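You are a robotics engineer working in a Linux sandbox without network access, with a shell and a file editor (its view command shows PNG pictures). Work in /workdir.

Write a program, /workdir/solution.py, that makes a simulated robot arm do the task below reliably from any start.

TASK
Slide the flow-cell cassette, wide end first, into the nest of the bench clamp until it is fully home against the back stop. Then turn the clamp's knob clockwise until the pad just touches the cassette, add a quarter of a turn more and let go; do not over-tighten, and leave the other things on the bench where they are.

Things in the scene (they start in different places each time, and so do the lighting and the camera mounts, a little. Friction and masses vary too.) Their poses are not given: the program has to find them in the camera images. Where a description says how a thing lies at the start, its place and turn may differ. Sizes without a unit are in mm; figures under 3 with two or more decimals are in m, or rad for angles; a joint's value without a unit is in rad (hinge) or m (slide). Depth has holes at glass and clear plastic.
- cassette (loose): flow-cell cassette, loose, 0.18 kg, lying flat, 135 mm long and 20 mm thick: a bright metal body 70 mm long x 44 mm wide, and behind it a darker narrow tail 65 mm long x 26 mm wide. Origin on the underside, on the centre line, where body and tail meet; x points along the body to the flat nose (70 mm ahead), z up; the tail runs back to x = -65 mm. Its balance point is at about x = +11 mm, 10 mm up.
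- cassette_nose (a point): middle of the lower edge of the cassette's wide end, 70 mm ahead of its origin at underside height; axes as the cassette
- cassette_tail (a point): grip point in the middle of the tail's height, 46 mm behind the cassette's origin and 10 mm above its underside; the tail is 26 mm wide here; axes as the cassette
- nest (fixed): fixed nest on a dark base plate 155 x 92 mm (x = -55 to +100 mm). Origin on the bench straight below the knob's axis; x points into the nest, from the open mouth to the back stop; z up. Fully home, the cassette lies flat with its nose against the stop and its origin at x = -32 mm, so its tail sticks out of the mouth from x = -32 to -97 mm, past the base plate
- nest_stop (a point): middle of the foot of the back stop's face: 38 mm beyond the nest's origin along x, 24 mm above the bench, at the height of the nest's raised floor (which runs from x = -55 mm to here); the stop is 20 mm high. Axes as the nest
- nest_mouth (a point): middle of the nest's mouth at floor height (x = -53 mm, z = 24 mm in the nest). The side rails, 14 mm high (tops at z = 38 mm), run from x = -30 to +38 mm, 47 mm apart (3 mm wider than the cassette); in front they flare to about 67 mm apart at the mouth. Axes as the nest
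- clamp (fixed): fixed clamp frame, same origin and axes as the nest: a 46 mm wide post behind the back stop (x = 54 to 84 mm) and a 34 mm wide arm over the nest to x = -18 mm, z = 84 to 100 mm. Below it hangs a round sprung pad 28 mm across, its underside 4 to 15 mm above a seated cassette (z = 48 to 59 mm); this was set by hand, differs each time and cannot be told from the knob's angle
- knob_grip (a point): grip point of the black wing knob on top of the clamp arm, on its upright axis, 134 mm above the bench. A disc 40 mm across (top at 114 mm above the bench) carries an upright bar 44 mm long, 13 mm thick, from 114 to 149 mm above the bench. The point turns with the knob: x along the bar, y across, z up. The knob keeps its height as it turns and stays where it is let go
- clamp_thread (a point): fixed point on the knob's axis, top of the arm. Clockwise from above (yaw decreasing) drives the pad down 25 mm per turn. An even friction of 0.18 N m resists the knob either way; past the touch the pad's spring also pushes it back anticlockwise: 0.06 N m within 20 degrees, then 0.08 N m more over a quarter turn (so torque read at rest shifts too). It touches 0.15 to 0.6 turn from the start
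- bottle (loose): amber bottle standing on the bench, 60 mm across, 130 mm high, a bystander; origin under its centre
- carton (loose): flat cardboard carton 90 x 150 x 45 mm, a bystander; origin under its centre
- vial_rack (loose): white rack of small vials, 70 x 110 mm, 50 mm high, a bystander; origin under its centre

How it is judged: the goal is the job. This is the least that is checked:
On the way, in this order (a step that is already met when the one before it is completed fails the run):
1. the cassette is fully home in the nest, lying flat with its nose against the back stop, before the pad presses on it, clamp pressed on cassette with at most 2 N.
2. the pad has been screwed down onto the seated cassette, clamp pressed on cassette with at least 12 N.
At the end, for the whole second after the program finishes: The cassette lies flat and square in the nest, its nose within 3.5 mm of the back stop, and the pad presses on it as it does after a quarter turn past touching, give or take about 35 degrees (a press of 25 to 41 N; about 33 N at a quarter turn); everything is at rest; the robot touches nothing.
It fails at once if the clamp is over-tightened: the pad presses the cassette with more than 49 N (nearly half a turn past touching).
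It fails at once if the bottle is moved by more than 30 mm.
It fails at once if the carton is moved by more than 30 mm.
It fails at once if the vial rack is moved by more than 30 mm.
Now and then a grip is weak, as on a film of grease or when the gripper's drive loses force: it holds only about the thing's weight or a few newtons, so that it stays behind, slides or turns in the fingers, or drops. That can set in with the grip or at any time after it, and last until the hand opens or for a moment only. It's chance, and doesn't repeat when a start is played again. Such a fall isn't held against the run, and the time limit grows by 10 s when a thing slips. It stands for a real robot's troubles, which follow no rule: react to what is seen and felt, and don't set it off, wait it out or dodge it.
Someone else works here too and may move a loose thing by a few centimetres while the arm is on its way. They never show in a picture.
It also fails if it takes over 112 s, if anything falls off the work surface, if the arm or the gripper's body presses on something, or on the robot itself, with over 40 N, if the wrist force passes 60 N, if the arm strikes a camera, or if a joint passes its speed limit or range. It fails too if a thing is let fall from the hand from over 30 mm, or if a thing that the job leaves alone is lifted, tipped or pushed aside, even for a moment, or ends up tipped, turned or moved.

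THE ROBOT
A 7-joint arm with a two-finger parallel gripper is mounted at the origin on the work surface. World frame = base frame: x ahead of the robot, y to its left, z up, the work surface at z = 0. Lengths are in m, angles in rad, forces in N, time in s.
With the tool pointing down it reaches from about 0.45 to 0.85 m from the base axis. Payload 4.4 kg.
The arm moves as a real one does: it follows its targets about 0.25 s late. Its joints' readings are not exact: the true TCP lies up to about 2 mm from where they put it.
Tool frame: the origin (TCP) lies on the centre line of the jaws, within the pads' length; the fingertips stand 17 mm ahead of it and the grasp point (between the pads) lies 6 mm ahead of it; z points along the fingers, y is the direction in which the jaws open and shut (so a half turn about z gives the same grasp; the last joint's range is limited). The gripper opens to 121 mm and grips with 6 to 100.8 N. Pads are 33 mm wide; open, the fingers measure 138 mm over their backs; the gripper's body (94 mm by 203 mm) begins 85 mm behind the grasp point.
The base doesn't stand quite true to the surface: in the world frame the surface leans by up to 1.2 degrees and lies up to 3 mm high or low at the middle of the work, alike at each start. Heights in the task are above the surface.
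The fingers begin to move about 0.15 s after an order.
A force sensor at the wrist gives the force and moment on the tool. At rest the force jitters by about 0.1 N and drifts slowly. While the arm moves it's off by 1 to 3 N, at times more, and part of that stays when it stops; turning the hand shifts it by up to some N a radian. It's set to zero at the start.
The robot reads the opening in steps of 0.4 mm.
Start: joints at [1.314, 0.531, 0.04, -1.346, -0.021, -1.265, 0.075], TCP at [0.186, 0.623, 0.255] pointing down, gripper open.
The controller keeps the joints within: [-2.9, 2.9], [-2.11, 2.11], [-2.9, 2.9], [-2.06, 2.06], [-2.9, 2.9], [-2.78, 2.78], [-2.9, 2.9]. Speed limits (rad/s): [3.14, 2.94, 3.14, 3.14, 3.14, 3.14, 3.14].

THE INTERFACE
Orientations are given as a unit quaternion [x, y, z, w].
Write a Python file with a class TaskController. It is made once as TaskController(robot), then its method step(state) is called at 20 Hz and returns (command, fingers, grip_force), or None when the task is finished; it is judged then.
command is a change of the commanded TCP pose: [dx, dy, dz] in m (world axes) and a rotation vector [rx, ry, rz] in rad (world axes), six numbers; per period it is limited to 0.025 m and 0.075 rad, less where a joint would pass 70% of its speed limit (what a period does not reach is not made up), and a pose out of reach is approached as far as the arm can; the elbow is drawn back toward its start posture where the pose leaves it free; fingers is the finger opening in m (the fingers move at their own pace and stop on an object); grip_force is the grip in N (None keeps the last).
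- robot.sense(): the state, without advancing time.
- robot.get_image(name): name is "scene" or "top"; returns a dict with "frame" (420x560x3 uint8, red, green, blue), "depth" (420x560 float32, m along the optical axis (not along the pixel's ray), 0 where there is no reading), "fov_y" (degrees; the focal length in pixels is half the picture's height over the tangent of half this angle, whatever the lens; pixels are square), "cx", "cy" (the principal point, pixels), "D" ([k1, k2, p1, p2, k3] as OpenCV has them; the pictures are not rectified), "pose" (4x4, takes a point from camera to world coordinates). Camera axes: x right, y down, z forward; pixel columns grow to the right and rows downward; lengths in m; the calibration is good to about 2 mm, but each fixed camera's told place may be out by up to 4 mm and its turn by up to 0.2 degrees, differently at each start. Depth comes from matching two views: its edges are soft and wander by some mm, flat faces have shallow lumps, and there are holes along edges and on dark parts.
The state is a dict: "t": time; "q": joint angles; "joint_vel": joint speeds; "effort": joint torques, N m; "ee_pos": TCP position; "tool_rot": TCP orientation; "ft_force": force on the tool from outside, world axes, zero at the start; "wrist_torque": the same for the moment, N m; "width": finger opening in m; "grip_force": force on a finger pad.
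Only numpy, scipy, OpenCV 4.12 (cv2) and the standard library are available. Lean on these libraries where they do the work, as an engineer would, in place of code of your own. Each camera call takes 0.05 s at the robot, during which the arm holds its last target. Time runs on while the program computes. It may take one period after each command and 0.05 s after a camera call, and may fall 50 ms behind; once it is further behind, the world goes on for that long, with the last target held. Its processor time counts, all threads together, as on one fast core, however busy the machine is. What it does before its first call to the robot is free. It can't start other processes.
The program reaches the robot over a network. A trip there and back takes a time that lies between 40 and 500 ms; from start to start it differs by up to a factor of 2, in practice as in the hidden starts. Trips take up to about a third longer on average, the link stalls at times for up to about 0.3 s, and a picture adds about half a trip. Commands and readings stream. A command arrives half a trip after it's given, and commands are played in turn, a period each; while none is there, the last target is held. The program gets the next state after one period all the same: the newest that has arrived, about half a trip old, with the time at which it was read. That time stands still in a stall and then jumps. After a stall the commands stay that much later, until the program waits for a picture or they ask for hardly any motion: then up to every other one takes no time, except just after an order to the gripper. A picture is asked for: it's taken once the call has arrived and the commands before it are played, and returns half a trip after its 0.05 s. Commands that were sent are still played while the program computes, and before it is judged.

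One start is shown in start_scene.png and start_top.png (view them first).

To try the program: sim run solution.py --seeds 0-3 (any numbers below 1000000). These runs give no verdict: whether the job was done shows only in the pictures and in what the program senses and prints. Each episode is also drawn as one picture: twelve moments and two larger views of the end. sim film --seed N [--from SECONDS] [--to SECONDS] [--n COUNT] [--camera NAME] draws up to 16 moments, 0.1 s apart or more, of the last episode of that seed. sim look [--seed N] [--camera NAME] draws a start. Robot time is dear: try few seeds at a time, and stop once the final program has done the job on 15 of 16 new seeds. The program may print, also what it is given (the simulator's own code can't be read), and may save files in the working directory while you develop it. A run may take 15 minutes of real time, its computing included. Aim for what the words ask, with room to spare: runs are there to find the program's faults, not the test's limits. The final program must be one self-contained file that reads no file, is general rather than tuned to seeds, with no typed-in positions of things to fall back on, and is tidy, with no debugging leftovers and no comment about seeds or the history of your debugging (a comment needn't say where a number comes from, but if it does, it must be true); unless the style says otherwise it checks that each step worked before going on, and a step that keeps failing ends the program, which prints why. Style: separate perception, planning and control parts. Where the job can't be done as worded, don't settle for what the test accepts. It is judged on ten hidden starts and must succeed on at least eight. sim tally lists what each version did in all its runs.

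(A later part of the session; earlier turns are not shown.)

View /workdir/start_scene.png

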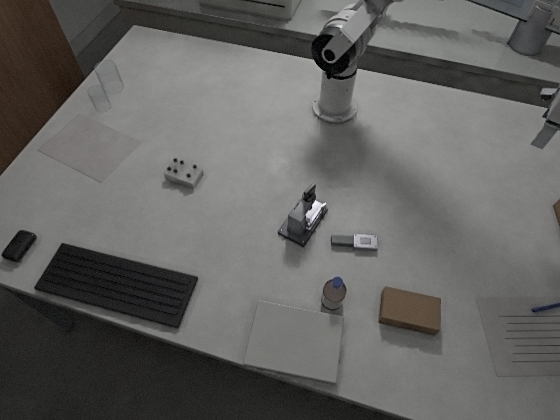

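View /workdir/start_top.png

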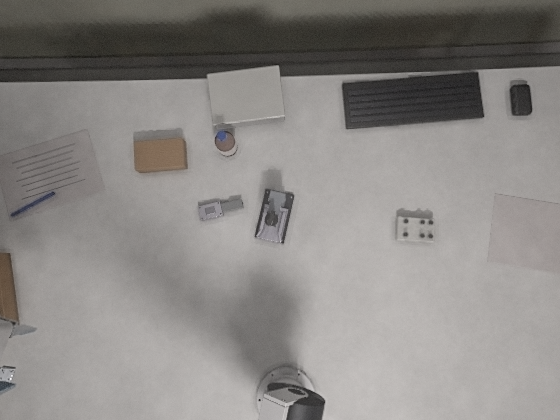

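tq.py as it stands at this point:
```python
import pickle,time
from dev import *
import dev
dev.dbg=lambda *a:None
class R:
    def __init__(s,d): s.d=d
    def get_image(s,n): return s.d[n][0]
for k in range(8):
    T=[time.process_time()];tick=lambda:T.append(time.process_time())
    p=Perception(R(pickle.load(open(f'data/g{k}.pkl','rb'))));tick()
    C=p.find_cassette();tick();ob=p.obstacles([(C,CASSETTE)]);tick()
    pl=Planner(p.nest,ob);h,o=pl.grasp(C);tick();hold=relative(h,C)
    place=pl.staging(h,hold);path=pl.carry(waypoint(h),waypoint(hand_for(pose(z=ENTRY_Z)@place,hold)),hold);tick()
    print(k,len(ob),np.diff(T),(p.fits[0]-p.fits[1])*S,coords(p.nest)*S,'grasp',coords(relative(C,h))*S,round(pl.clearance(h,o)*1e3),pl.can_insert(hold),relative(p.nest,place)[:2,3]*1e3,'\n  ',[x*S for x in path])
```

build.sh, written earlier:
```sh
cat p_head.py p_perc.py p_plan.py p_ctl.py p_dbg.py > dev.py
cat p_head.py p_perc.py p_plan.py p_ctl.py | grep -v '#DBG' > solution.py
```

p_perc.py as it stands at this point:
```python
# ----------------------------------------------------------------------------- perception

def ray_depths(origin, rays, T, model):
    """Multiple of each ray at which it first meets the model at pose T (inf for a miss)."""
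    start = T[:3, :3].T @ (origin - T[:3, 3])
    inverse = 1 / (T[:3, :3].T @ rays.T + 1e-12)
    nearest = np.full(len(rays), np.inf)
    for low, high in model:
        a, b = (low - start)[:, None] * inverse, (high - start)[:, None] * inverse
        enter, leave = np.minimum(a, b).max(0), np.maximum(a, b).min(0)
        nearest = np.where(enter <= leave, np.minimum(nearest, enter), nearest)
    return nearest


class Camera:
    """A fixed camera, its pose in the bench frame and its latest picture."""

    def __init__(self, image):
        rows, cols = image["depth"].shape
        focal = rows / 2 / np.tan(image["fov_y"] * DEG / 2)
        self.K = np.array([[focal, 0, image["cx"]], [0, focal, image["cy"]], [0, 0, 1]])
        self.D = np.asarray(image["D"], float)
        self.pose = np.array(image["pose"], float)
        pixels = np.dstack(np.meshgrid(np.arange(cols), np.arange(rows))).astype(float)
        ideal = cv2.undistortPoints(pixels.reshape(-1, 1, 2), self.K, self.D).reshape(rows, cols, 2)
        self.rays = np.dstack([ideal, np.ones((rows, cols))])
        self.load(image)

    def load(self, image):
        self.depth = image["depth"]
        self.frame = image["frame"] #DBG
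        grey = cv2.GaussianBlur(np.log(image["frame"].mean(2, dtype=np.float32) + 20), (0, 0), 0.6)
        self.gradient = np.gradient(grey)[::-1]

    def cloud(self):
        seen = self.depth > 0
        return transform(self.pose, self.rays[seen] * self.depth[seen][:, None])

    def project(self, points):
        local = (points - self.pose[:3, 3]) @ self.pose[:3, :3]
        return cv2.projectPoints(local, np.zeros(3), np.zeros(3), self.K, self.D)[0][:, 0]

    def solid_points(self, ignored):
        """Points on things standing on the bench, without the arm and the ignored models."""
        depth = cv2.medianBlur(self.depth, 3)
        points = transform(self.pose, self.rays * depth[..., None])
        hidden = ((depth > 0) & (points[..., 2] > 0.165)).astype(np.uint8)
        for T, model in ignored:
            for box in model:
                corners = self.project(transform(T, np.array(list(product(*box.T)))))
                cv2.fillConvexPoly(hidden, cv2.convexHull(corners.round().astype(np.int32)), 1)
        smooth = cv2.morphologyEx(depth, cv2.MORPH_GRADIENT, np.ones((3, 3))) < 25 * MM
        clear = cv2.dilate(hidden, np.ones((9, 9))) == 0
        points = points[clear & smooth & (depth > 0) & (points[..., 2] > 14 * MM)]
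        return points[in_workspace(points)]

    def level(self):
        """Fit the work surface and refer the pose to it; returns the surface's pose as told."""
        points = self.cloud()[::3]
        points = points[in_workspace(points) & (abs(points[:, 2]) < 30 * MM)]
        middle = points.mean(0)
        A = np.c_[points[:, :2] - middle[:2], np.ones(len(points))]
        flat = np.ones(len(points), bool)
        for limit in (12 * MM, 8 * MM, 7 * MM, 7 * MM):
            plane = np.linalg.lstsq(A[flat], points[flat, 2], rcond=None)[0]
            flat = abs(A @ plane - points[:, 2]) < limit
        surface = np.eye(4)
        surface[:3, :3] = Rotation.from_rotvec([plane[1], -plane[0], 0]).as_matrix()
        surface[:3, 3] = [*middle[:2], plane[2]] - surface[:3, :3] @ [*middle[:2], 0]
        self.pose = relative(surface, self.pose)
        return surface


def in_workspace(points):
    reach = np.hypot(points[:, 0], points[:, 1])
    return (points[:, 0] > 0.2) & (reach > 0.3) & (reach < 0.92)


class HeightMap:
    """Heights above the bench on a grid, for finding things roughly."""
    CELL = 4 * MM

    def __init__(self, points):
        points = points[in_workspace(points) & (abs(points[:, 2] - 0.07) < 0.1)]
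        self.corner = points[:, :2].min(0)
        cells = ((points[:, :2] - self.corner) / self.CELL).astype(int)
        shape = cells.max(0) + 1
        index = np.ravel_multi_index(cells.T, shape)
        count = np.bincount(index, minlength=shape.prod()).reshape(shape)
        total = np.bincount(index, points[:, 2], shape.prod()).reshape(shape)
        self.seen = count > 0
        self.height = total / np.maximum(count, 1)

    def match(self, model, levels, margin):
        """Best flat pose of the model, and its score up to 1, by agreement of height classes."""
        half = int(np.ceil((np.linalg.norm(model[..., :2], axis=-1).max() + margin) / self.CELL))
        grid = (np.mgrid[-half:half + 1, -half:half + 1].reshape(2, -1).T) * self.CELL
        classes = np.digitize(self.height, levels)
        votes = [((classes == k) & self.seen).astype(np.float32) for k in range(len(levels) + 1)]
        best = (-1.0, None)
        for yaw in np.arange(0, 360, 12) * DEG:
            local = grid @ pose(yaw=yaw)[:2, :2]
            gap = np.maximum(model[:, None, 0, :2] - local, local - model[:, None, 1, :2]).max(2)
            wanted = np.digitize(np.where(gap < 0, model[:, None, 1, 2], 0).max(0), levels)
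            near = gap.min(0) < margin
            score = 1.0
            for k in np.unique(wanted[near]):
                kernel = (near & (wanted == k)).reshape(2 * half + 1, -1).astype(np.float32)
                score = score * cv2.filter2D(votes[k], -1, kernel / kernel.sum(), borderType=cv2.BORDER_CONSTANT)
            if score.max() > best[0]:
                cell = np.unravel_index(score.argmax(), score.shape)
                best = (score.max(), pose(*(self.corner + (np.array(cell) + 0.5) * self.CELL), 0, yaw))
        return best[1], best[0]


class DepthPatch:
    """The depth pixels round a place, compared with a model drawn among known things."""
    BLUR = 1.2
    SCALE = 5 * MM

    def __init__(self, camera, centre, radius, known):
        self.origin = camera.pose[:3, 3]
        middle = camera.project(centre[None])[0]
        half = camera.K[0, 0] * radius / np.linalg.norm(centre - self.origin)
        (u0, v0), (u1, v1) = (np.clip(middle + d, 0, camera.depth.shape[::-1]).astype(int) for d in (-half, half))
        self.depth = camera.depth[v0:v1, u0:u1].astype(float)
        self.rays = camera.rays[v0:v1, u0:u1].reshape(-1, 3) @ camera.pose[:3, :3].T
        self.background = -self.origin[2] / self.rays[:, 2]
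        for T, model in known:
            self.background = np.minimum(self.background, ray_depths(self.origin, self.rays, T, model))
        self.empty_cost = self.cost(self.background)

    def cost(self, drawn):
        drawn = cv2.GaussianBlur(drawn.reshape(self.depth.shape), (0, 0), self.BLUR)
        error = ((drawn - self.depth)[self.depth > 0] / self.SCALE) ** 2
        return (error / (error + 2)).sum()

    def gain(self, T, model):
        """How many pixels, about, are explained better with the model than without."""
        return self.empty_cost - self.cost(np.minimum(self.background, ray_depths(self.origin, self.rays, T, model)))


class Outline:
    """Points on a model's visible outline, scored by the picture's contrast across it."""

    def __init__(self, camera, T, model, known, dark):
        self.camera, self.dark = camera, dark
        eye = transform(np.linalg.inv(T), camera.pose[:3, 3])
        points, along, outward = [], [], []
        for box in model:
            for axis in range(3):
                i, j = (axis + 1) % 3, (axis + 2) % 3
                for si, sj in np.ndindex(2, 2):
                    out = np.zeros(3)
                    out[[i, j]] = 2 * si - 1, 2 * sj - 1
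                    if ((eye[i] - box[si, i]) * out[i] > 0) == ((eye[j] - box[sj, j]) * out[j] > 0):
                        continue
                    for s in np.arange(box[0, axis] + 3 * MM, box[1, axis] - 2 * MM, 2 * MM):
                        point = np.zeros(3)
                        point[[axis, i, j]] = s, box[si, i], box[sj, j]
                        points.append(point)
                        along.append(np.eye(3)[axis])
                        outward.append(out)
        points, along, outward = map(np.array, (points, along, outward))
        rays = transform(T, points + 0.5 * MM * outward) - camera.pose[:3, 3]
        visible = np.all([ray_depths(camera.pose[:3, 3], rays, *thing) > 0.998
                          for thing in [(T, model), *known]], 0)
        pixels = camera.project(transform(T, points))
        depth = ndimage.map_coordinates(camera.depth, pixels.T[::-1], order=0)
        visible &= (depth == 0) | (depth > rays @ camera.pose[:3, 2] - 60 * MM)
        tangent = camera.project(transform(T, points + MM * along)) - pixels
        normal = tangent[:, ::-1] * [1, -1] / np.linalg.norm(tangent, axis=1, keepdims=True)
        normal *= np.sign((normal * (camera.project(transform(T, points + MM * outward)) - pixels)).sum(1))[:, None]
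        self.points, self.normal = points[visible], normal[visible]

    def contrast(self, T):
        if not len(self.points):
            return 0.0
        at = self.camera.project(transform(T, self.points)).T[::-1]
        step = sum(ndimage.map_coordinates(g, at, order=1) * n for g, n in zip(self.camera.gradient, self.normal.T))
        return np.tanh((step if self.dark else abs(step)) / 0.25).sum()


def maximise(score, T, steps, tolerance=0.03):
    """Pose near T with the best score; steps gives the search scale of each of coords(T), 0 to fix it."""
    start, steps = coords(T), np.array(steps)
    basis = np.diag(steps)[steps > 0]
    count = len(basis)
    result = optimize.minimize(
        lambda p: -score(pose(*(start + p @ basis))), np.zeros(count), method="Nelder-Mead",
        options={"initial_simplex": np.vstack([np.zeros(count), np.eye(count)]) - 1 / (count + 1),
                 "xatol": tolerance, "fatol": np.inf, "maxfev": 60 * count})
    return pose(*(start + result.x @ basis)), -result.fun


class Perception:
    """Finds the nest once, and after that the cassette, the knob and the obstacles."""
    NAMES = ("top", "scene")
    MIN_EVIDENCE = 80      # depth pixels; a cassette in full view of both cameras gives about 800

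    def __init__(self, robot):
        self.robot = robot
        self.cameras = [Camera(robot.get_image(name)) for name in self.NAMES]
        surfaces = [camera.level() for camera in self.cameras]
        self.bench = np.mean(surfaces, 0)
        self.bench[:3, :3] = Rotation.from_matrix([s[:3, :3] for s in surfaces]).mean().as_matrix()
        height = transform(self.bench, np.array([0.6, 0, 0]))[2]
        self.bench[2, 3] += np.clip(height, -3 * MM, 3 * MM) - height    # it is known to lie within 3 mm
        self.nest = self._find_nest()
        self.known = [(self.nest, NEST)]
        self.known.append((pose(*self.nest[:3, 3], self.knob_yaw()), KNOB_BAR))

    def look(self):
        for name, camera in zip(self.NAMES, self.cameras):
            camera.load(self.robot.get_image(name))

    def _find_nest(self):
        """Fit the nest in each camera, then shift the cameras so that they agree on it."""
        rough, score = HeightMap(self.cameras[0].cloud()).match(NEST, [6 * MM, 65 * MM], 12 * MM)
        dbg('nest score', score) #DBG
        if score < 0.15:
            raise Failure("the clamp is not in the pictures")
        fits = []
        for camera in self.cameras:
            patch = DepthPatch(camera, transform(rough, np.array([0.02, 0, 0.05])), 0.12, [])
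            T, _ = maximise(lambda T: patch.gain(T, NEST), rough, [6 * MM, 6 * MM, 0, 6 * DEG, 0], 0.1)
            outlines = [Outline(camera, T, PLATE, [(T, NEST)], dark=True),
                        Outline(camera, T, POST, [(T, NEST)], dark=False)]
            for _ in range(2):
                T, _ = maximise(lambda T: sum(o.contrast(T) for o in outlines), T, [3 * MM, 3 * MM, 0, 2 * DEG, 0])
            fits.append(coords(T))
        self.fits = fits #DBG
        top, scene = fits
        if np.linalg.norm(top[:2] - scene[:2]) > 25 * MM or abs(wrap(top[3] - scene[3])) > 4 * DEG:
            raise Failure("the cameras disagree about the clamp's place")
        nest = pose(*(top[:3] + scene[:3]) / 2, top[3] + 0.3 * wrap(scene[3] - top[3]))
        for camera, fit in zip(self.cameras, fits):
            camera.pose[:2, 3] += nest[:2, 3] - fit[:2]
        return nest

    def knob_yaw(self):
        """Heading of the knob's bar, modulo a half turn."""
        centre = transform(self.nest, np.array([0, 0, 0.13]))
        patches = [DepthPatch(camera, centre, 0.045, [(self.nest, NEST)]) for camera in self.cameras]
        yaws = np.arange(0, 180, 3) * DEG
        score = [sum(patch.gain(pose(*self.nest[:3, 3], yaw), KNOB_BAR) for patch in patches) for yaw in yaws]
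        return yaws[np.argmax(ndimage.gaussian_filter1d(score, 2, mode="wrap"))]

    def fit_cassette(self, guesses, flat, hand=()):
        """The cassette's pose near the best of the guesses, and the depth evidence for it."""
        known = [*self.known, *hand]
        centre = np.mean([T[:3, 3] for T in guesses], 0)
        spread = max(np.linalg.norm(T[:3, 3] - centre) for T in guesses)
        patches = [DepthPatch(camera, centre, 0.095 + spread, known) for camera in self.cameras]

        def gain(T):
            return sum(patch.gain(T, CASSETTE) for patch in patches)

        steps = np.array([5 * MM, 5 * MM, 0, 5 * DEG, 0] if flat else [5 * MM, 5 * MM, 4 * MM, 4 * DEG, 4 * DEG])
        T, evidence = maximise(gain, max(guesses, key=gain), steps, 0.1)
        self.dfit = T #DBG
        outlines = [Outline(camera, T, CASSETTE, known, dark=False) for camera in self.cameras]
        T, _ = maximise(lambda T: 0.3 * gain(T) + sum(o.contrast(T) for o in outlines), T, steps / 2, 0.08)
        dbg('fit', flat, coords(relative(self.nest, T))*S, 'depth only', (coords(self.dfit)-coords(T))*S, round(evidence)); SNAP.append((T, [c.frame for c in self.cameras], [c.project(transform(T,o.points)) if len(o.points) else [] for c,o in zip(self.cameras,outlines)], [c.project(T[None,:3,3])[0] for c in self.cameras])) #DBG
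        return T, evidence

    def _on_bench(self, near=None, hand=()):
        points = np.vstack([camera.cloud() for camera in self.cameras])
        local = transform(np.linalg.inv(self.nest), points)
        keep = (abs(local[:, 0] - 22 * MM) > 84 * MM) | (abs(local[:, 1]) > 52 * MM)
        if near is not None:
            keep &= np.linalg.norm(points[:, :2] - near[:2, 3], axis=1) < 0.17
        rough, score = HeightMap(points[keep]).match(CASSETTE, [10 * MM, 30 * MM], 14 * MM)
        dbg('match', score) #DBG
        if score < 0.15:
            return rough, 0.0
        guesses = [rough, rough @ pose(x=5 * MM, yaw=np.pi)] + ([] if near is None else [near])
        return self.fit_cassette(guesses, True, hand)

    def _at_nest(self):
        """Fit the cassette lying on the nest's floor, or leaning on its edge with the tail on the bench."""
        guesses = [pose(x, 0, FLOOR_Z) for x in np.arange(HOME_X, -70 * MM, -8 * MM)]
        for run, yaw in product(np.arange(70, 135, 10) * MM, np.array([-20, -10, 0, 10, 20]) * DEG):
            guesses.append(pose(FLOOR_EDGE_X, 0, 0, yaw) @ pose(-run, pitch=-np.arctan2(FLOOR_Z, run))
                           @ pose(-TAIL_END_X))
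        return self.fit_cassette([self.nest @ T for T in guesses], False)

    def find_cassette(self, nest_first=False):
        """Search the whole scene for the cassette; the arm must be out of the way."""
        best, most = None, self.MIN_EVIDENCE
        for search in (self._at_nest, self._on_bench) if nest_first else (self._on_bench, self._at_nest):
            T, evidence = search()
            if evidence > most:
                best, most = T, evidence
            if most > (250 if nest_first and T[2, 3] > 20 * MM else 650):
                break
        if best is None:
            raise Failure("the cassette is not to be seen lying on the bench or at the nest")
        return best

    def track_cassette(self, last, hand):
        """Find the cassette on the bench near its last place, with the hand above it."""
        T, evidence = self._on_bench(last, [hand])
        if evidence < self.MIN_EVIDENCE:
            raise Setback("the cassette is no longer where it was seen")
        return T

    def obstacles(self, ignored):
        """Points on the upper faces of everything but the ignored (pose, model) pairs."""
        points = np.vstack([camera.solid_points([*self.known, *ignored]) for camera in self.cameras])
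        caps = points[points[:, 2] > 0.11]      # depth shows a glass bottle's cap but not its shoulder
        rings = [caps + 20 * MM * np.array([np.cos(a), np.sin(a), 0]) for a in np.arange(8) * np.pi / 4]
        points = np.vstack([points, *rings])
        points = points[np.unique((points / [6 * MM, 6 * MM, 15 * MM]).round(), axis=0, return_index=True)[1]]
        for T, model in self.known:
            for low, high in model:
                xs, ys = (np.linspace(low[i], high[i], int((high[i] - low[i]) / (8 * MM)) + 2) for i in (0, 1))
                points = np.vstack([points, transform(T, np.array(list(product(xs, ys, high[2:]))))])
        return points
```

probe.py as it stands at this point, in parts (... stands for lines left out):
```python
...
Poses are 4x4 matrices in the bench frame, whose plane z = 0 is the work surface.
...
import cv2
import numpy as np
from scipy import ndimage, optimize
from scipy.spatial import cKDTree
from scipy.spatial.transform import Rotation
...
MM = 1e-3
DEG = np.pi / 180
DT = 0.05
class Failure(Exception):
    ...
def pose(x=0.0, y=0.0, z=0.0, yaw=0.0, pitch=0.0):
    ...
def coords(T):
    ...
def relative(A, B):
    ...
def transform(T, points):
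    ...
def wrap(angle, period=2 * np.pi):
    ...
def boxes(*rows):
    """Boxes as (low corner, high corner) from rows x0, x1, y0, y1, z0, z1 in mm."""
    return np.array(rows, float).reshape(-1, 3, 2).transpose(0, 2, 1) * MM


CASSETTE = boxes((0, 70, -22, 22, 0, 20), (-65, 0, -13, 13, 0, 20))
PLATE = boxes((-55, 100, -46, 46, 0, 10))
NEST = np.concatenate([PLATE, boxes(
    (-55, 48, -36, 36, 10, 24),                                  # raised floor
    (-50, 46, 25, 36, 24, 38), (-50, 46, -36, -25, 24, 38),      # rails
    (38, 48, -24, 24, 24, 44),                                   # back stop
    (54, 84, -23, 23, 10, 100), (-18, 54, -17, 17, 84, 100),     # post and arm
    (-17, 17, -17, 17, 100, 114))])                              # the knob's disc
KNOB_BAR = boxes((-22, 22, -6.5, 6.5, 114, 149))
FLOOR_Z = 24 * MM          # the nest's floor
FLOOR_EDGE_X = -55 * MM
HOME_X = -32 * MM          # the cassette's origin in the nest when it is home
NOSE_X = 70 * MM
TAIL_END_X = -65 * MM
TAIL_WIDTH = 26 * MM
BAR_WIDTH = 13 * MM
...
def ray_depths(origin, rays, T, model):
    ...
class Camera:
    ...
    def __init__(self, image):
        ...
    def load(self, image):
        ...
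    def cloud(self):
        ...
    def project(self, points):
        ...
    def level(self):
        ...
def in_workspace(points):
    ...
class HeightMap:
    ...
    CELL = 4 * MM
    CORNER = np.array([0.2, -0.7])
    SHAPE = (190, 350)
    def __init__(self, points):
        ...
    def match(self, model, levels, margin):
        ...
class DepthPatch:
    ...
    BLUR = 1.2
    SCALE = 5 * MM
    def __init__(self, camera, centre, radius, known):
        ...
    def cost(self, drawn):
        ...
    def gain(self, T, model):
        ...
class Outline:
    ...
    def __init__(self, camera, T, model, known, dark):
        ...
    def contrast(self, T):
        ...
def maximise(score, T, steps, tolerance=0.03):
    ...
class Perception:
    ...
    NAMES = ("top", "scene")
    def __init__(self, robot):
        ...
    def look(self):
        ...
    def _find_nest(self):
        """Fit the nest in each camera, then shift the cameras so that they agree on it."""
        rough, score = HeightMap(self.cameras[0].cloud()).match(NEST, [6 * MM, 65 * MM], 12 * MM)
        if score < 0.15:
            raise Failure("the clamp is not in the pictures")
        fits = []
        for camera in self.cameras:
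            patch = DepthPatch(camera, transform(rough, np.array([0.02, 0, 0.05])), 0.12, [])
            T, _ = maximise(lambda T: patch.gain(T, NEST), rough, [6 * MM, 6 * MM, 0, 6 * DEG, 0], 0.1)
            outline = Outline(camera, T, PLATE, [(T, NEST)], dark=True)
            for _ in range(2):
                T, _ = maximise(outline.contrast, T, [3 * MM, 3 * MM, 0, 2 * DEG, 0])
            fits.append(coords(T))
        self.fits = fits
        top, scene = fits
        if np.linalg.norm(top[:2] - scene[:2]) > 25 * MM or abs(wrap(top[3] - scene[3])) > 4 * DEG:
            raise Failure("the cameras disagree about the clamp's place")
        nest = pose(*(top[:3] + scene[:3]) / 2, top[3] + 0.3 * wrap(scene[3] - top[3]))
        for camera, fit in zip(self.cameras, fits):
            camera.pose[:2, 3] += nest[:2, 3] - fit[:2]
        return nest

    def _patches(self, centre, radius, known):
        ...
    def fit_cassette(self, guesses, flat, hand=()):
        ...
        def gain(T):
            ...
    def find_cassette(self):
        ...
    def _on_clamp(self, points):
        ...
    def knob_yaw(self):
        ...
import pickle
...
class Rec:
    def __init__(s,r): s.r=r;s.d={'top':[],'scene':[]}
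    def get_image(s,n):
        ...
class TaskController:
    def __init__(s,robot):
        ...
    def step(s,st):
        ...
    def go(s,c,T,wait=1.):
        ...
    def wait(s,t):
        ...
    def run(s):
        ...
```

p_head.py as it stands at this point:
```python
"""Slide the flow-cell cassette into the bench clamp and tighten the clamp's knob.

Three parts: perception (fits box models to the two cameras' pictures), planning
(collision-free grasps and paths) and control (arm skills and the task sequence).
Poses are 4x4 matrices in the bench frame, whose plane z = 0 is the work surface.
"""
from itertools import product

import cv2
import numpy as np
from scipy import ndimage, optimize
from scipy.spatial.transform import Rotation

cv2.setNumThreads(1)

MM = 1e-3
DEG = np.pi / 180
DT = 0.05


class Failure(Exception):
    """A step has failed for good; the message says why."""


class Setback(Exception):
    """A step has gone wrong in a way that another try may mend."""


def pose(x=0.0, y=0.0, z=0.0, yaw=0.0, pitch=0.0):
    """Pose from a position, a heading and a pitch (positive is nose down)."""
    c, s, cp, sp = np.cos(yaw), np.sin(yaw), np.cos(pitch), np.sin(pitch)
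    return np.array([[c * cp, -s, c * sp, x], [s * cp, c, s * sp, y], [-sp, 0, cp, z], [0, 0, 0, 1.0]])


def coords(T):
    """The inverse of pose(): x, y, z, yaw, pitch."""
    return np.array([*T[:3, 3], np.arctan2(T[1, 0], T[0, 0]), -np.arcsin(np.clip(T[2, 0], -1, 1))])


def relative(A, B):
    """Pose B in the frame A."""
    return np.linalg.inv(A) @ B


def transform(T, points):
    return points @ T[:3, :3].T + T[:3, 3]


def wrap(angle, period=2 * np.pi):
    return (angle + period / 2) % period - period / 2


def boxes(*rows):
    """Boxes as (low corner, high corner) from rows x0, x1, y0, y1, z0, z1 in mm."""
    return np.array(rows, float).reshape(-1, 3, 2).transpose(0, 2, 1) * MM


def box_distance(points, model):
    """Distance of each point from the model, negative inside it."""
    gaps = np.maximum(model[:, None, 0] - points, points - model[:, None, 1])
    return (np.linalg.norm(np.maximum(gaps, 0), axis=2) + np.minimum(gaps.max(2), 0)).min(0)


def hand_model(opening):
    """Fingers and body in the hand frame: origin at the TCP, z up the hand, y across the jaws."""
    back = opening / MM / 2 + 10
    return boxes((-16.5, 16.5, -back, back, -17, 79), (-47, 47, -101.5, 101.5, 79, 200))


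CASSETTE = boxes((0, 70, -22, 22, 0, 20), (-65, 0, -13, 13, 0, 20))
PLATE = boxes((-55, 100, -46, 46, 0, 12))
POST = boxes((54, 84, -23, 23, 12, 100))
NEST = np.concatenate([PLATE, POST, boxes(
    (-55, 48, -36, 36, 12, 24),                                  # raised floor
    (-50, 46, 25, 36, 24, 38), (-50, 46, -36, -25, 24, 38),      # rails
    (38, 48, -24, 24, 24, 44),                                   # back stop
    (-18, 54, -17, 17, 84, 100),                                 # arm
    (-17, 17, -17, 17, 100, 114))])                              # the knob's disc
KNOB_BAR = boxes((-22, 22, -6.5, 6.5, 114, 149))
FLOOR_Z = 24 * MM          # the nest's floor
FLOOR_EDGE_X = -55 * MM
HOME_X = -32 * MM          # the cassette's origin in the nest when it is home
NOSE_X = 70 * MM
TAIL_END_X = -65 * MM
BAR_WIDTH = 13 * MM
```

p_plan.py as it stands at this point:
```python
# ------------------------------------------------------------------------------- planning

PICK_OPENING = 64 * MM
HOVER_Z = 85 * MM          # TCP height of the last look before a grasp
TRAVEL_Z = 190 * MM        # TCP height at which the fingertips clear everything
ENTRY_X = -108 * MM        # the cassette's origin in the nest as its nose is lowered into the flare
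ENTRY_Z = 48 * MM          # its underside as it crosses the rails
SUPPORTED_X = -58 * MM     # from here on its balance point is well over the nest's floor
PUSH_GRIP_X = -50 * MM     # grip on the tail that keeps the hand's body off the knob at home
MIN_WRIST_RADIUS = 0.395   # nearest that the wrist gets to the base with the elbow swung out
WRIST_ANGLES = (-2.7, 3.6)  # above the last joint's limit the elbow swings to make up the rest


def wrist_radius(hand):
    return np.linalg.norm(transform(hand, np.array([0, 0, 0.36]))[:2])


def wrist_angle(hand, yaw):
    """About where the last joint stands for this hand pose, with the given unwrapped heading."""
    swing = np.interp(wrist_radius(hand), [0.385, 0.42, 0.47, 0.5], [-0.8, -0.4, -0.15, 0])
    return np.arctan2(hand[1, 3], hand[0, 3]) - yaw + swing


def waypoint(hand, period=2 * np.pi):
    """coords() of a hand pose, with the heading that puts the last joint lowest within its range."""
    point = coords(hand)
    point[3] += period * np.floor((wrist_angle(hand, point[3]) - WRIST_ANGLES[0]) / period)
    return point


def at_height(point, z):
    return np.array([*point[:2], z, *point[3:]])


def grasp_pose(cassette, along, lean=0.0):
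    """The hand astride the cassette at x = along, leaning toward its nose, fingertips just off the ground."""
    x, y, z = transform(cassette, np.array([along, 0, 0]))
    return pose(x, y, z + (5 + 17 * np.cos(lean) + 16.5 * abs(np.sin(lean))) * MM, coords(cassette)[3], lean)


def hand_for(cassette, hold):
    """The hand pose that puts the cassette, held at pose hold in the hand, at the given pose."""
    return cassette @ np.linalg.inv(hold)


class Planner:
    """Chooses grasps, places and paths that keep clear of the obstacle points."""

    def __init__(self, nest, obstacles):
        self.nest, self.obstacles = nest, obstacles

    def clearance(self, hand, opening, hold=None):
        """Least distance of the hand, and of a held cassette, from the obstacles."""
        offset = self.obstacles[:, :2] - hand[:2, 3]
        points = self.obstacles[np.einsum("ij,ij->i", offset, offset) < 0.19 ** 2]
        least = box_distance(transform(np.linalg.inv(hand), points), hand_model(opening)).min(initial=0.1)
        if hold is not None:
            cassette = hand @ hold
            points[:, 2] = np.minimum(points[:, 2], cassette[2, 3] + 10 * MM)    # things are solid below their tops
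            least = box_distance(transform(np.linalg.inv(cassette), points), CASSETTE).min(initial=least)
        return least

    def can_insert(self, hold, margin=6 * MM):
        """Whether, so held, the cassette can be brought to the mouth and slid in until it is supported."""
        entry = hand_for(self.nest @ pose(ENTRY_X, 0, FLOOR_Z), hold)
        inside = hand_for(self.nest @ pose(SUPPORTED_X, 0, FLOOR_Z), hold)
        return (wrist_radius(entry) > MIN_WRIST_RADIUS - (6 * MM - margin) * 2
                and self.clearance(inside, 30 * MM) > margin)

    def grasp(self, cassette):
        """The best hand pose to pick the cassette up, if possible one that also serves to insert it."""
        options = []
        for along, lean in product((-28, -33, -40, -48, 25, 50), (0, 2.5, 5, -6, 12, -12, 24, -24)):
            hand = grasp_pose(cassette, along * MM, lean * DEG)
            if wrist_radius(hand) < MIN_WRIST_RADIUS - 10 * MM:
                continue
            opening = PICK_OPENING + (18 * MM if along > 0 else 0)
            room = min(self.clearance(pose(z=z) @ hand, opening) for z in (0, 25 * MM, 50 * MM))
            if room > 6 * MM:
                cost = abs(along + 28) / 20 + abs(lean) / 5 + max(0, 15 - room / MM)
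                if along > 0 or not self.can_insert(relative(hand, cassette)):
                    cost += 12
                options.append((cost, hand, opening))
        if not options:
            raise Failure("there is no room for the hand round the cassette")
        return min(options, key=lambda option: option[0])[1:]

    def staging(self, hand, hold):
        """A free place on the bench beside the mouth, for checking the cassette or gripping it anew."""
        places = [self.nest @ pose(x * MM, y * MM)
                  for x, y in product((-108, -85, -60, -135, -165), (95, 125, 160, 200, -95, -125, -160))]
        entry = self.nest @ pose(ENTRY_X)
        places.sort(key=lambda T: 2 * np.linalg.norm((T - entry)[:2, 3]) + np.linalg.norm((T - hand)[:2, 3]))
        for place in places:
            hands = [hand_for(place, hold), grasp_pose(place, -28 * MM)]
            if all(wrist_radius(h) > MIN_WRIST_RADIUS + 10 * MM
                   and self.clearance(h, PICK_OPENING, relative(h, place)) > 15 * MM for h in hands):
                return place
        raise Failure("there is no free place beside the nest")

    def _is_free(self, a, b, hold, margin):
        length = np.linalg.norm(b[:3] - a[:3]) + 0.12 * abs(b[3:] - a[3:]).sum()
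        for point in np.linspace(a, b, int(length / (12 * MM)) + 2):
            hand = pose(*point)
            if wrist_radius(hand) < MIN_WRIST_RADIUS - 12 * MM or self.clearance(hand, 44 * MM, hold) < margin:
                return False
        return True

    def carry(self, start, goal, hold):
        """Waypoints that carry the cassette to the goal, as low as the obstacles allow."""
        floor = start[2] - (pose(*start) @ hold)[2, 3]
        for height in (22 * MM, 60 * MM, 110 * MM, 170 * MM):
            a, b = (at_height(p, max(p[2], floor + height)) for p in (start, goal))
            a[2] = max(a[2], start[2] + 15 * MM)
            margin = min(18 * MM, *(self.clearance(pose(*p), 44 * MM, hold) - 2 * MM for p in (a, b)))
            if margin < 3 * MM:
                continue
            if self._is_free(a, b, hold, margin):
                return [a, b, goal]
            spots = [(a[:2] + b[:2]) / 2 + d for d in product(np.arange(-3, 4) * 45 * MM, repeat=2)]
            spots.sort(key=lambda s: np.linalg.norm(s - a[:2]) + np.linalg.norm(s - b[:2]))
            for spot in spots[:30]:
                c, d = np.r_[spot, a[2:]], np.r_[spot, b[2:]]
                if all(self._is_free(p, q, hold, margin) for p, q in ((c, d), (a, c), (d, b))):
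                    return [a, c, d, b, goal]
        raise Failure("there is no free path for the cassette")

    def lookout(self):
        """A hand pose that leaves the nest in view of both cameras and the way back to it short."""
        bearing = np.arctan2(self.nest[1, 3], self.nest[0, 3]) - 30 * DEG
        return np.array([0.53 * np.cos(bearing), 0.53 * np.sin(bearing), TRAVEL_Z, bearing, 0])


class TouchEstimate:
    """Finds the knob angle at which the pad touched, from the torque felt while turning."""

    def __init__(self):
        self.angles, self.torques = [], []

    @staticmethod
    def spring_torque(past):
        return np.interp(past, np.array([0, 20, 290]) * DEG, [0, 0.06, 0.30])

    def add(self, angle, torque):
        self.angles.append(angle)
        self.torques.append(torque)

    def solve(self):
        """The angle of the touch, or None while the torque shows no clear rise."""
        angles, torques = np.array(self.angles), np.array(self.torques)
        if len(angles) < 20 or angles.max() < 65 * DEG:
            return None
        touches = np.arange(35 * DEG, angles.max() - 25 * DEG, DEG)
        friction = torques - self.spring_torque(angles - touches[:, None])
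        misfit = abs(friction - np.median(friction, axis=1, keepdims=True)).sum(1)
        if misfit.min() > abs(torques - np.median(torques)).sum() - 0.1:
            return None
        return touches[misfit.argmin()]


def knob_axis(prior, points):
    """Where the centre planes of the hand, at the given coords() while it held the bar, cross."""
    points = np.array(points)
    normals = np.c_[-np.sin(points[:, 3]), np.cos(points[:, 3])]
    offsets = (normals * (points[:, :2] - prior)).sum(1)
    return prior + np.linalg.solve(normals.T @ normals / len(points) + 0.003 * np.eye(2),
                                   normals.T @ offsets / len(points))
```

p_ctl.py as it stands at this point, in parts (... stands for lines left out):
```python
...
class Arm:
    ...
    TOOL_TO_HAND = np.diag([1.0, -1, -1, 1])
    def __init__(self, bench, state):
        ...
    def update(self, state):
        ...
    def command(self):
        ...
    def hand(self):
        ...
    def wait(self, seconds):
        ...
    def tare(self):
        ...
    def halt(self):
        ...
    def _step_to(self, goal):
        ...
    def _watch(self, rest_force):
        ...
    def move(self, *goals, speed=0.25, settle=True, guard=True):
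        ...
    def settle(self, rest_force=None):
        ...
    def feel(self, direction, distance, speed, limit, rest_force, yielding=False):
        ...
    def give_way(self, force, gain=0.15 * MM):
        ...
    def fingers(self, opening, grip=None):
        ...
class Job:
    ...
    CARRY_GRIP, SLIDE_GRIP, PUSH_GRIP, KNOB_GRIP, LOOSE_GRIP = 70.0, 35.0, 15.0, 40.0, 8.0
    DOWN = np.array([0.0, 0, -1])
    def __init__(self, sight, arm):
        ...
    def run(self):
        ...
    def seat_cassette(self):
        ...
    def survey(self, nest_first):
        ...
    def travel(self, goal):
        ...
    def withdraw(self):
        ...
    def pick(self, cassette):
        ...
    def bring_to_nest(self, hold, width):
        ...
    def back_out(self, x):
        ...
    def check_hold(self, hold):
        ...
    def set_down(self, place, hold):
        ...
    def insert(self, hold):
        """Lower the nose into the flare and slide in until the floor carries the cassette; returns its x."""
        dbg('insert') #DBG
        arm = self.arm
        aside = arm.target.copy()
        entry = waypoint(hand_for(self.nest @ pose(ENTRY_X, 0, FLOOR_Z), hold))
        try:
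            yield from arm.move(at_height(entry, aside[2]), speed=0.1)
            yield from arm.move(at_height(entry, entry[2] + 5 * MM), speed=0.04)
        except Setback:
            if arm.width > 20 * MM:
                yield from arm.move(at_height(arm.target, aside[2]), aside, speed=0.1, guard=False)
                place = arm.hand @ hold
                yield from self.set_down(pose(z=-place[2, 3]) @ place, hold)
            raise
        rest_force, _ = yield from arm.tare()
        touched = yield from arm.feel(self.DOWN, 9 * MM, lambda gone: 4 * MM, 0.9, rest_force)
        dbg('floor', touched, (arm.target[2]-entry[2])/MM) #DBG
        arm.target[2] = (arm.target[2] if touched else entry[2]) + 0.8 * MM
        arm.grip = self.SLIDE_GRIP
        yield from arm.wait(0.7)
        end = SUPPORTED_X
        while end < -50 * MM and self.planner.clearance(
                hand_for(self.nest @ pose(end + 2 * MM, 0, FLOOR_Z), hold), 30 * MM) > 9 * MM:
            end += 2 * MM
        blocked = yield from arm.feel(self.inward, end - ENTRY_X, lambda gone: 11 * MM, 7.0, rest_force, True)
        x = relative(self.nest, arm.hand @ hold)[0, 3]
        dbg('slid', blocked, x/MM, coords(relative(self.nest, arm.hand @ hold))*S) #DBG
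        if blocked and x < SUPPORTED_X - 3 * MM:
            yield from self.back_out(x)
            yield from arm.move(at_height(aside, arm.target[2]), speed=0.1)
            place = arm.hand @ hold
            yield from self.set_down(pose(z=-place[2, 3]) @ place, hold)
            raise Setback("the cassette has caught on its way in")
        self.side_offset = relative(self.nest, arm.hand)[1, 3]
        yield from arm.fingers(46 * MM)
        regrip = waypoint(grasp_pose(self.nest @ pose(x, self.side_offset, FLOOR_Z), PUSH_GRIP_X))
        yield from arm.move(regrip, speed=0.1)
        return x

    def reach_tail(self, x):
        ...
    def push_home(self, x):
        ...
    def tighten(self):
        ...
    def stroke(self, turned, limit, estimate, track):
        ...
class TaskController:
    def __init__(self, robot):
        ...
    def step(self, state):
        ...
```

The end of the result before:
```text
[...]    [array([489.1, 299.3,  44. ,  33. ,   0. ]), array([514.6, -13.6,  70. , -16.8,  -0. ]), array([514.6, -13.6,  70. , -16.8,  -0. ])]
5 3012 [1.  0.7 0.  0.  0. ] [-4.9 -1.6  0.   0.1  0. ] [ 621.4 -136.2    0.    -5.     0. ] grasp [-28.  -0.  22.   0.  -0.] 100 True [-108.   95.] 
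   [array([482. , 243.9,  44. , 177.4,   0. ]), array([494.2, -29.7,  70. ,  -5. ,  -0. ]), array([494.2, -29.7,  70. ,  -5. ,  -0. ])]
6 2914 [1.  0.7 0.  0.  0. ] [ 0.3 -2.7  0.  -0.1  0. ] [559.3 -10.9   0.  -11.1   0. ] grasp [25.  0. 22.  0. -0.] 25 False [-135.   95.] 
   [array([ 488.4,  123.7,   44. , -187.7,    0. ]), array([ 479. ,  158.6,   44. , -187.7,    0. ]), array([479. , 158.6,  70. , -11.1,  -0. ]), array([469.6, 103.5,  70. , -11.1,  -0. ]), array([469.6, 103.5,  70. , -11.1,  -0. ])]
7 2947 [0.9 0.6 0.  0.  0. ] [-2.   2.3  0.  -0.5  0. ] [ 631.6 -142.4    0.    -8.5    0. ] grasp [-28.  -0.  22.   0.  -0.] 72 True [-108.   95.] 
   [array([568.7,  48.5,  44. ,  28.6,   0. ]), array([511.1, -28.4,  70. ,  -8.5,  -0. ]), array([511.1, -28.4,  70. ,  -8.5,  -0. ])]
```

```bash
cd /workdir; python3 - <<'E'
s=open('p_perc.py').read()
a=s.index("            outlines = [Outline(camera, T, PLATE");b=s.index("            fits.append")
s=s[:a]+'''            outline = Outline(camera, T, PLATE, [(T, NEST)], dark=True)
            for _ in range(2):
                T, _ = maximise(outline.contrast, T, [3 * MM, 3 * MM, 0, 2 * DEG, 0])
'''+s[b:]
open('p_perc.py','w').write(s)
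s=open('p_head.py').read()
s=s.replace('''POST = boxes((54, 84, -23, 23, 12, 100))
NEST = np.concatenate([PLATE, POST, boxes(''','''NEST = np.concatenate([PLATE, boxes(''').replace("(-18, 54, -17, 17, 84, 100),                                 # arm","(54, 84, -23, 23, 12, 100), (-18, 54, -17, 17, 84, 100),     # post and arm")
open('p_head.py','w').write(s)
s=open('p_plan.py').read()
a=s.index("        places = [");b=s.index('        raise Failure("there is no free place')
s=s[:a]+'''        places = [self.nest @ pose(x * MM, y * MM)
                  for x, y in product((-108, -85, -60, -35, -135, -165), (95, 125, 160, 200, -95, -125, -160))]
        entry = self.nest @ pose(ENTRY_X)
        places.sort(key=lambda T: 1.2 * np.linalg.norm((T - entry)[:2, 3]) + np.linalg.norm((T - hand)[:2, 3]))
        for place in places:
            hands = [hand_for(place, hold), grasp_pose(place, -28 * MM, 2.5 * DEG)]
            if all(wrist_radius(h) > MIN_WRIST_RADIUS + 5 * MM
                   and self.clearance(h, PICK_OPENING, relative(h, place)) > 15 * MM for h in hands):
                return place
'''+s[b:]
s=s.replace("places.sort(key=lambda T: 1.2 * np.linalg.norm((T - entry)[:2, 3]) + np.linalg.norm((T - hand)[:2, 3]))","places.sort(key=lambda T: 2 * np.linalg.norm((T - entry)[:2, 3]) + np.linalg.norm((T - hand)[:2, 3]))")
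open('p_plan.py','w').write(s)
s=open('p_ctl.py').read()
s=s.replace('''        try:
            yield from arm.move(at_height(entry, aside[2]), speed=0.1)
''','''        beside = aside.copy()
        beside[:3] -= max(0, (aside - entry)[:3] @ self.inward - 25 * MM) * self.inward
        try:
            yield from arm.move(beside, at_height(entry, aside[2]), speed=0.1, settle=False)
            yield from arm.wait(0.2)
''')
open('p_ctl.py','w').write(s)
E
sh build.sh; python3 tq.py | cut -c1-260; sim run dev.py --seeds 0
```

```text
0 2940 [1.  0.7 0.  0.  0. ] [ 7.1  1.5  0.  -0.1  0. ] [ 643.1 -201.6    0.   -19.3    0. ] grasp [-28.   0.  22.   0.  -0.] 100 True [-135.   95.] 
   [array([510.6,  39.9,  44. ,  33.8,   0. ]), array([520.7, -58. ,  70. , -19.3,  -0. ]), array([520.7, -58. ,  70. , -19.3,  -0. ])]
1 2832 [0.9 0.7 0.  0.  0. ] [ 8.5 -2.6  0.  -0.2  0. ] [ 651.5 -173.2    0.   -16.2    0. ] grasp [-28.   0.  22.  -0.  -0.] 34 True [-108.   95.] 
   [array([661.7, 202.5,  44. , 138.6,   0. ]), array([559.6,  79.2,  44. , 138.6,   0. ]), array([559.6,  79.2,  70. , -16.2,  -0. ]), array([547.4, -44. ,  70. , -16.2,  -0. ]), array([547.4, -44. ,  70. , -16.2,  -0. ])]
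2 3060 [0.9 0.7 0.  0.  0. ] [-3.1  5.6  0.   0.2  0. ] [518.1 -37.2   0.   18.    0. ] grasp [-28.    0.   22.7  -0.    2.5] 17 True [-60. 125.] 
   [array([547.8, 107.5,  44.7,  58.4,   2.5]), array([381.8,  80.9,  44.7,  58.4,   2.5]), array([381.8,  80.9,  70.7,  18. ,   2.5]), array([395.7,  54.4,  70.7,  18. ,   2.5]), array([395.7,  54.4,  70.7,  18. ,   2.5])]
3 2960 [0.9 0.6 0.  0.  0. ] [-3.7 -2.3  0.  -0.   0. ] [ 534.4 -132.5    0.     3.4    0. ] grasp [-28.   0.  22.  -0.  -0.] 100 True [-85.  95.] 
   [array([457.8, 256.6,  44. , 169.2,   0. ]), array([415.9, -44.4,  70. ,   3.4,  -0. ]), array([415.9, -44.4,  70. ,   3.4,  -0. ])]
4 3147 [1.  0.7 0.  0.  0. ] [-1.9 -0.9  0.  -0.7  0. ] [ 643.4 -151.6    0.   -16.8    0. ] grasp [-28.  -0.  22.  -0.  -0.] 100 True [-135.   95.] 
   [array([488.7, 299.4,  44. ,  32.7,   0. ]), array([514.9, -13.5,  70. , -16.8,  -0. ]), array([514.9, -13.5,  70. , -16.8,  -0. ])]
5 3028 [1.  0.7 0.  0.  0. ] [-5.8 -1.6  0.  -0.1  0. ] [ 621.3 -136.1    0.    -4.8    0. ] grasp [-28.  -0.  22.   0.  -0.] 100 True [-108.   95.] 
   [array([481.5, 244.2,  44. , 177.5,   0. ]), array([493.8, -30. ,  70. ,  -4.8,  -0. ]), array([493.8, -30. ,  70. ,  -4.8,  -0. ])]
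6 2919 [1.  0.7 0.  0.  0. ] [ 0.1 -2.1  0.  -0.   0. ] [559.2 -10.6   0.  -11.    0. ] grasp [25. -0. 22. -0. -0.] 24 False [-135.   95.] 
   [array([ 488.7,  123.7,   44. , -187.7,    0. ]), array([ 479. ,  158.7,   44. , -187.7,    0. ]), array([479. , 158.7,  70. , -11. ,  -0. ]), array([469.3, 103.7,  70. , -11. ,  -0. ]), array([469.3, 103.7,  70. , -11. ,  -0. ])]
7 2945 [0.9 0.6 0.  0.  0. ] [-2.2  2.2  0.  -0.4  0. ] [ 631.8 -142.5    0.    -8.4    0. ] grasp [-28.   0.  22.   0.  -0.] 72 True [-108.   95.] 
   [array([568.5,  48.6,  44. ,  28.6,   0. ]), array([511.2, -28.6,  70. ,  -8.4,  -0. ]), array([511.2, -28.6,  70. ,  -8.4,  -0. ])]
seed 0: ran (58.05 s, 1.12 s of it while the program computed)
  peaks (forces smoothed over 0.04 s; joint_speed as a share of its limit): {'wrist_N': 13.55, 'joint_speed': 0.37}
  printed:
    0.0 nest score 0.454
    0.0 nest [ 643.1 -201.6    0.   -19.3    0. ] [ 7.1  1.5  0.  -0.1  0. ]
    0.0 match 0.871
    0.0 fit True [-188.1  206.5    0.    53.1   -0. ] depth only [ 0.1 -0.5  0.   0.8  0. ] 759
    0.0 pick
    5.5 match 0.554
    5.5 fit True [-190.9  207.8    0.    55.7   -0. ] depth only [-1.7 -1.6  0.  -4.5  0. ] 371
    5.5 grasp [-28.   0.  22.   0.  -0.] room 0.1 q7 -0.555
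    10.6 bring
    10.6 path True [array([509.1,  41.1,  44. ,  36.4,   0. ]), array([520.7, -58. ,  70. , -19.3,  -0. ]), array([520.7, -58. ,  70. , -19.3,  -0. ])]
    12.7 fit False [-134.7   93.8   47.2   -1.5    0.1] depth only [-0.5 -0.4  0.8 -0.6  1.1] 332
    12.7 hold shift [ 0.3 -1.2 -0.8 -1.5  0.1]
    12.7 insert
    18.1 floor True 1.028
    24.4 slid False -51.763 [-51.8   0.3  25.9  -0.   -0.1]
    26.2 push
    30.4 pushed True -1.105 [-83.1   2.6  46.8  -0.    0.1]
    30.6 withdraw
    33.8 fit False [-30.5   2.8  23.5   1.    0.1] depth only [-1.4 -0.4 -0.2 -1.8 -0.6] 557
    38.3 stroke 0.0 42.0 [-0.   2.3]
    41.9 bar 12.88 [0.4 0.6]
    43.8 turned 40.804 None 0.17
    49.1 stroke 40.804 353.717 [1.7 0.4]
    50.3 bar 12.88 [1.7 0.4]
    54.5 turned 161.594 72.0 0.322
    done: the cassette is home and the knob is a quarter turn past the touch
    log 643_-201
seed 0 drawn, picture: /workdir/pics/film_10_0.png
1 run
```

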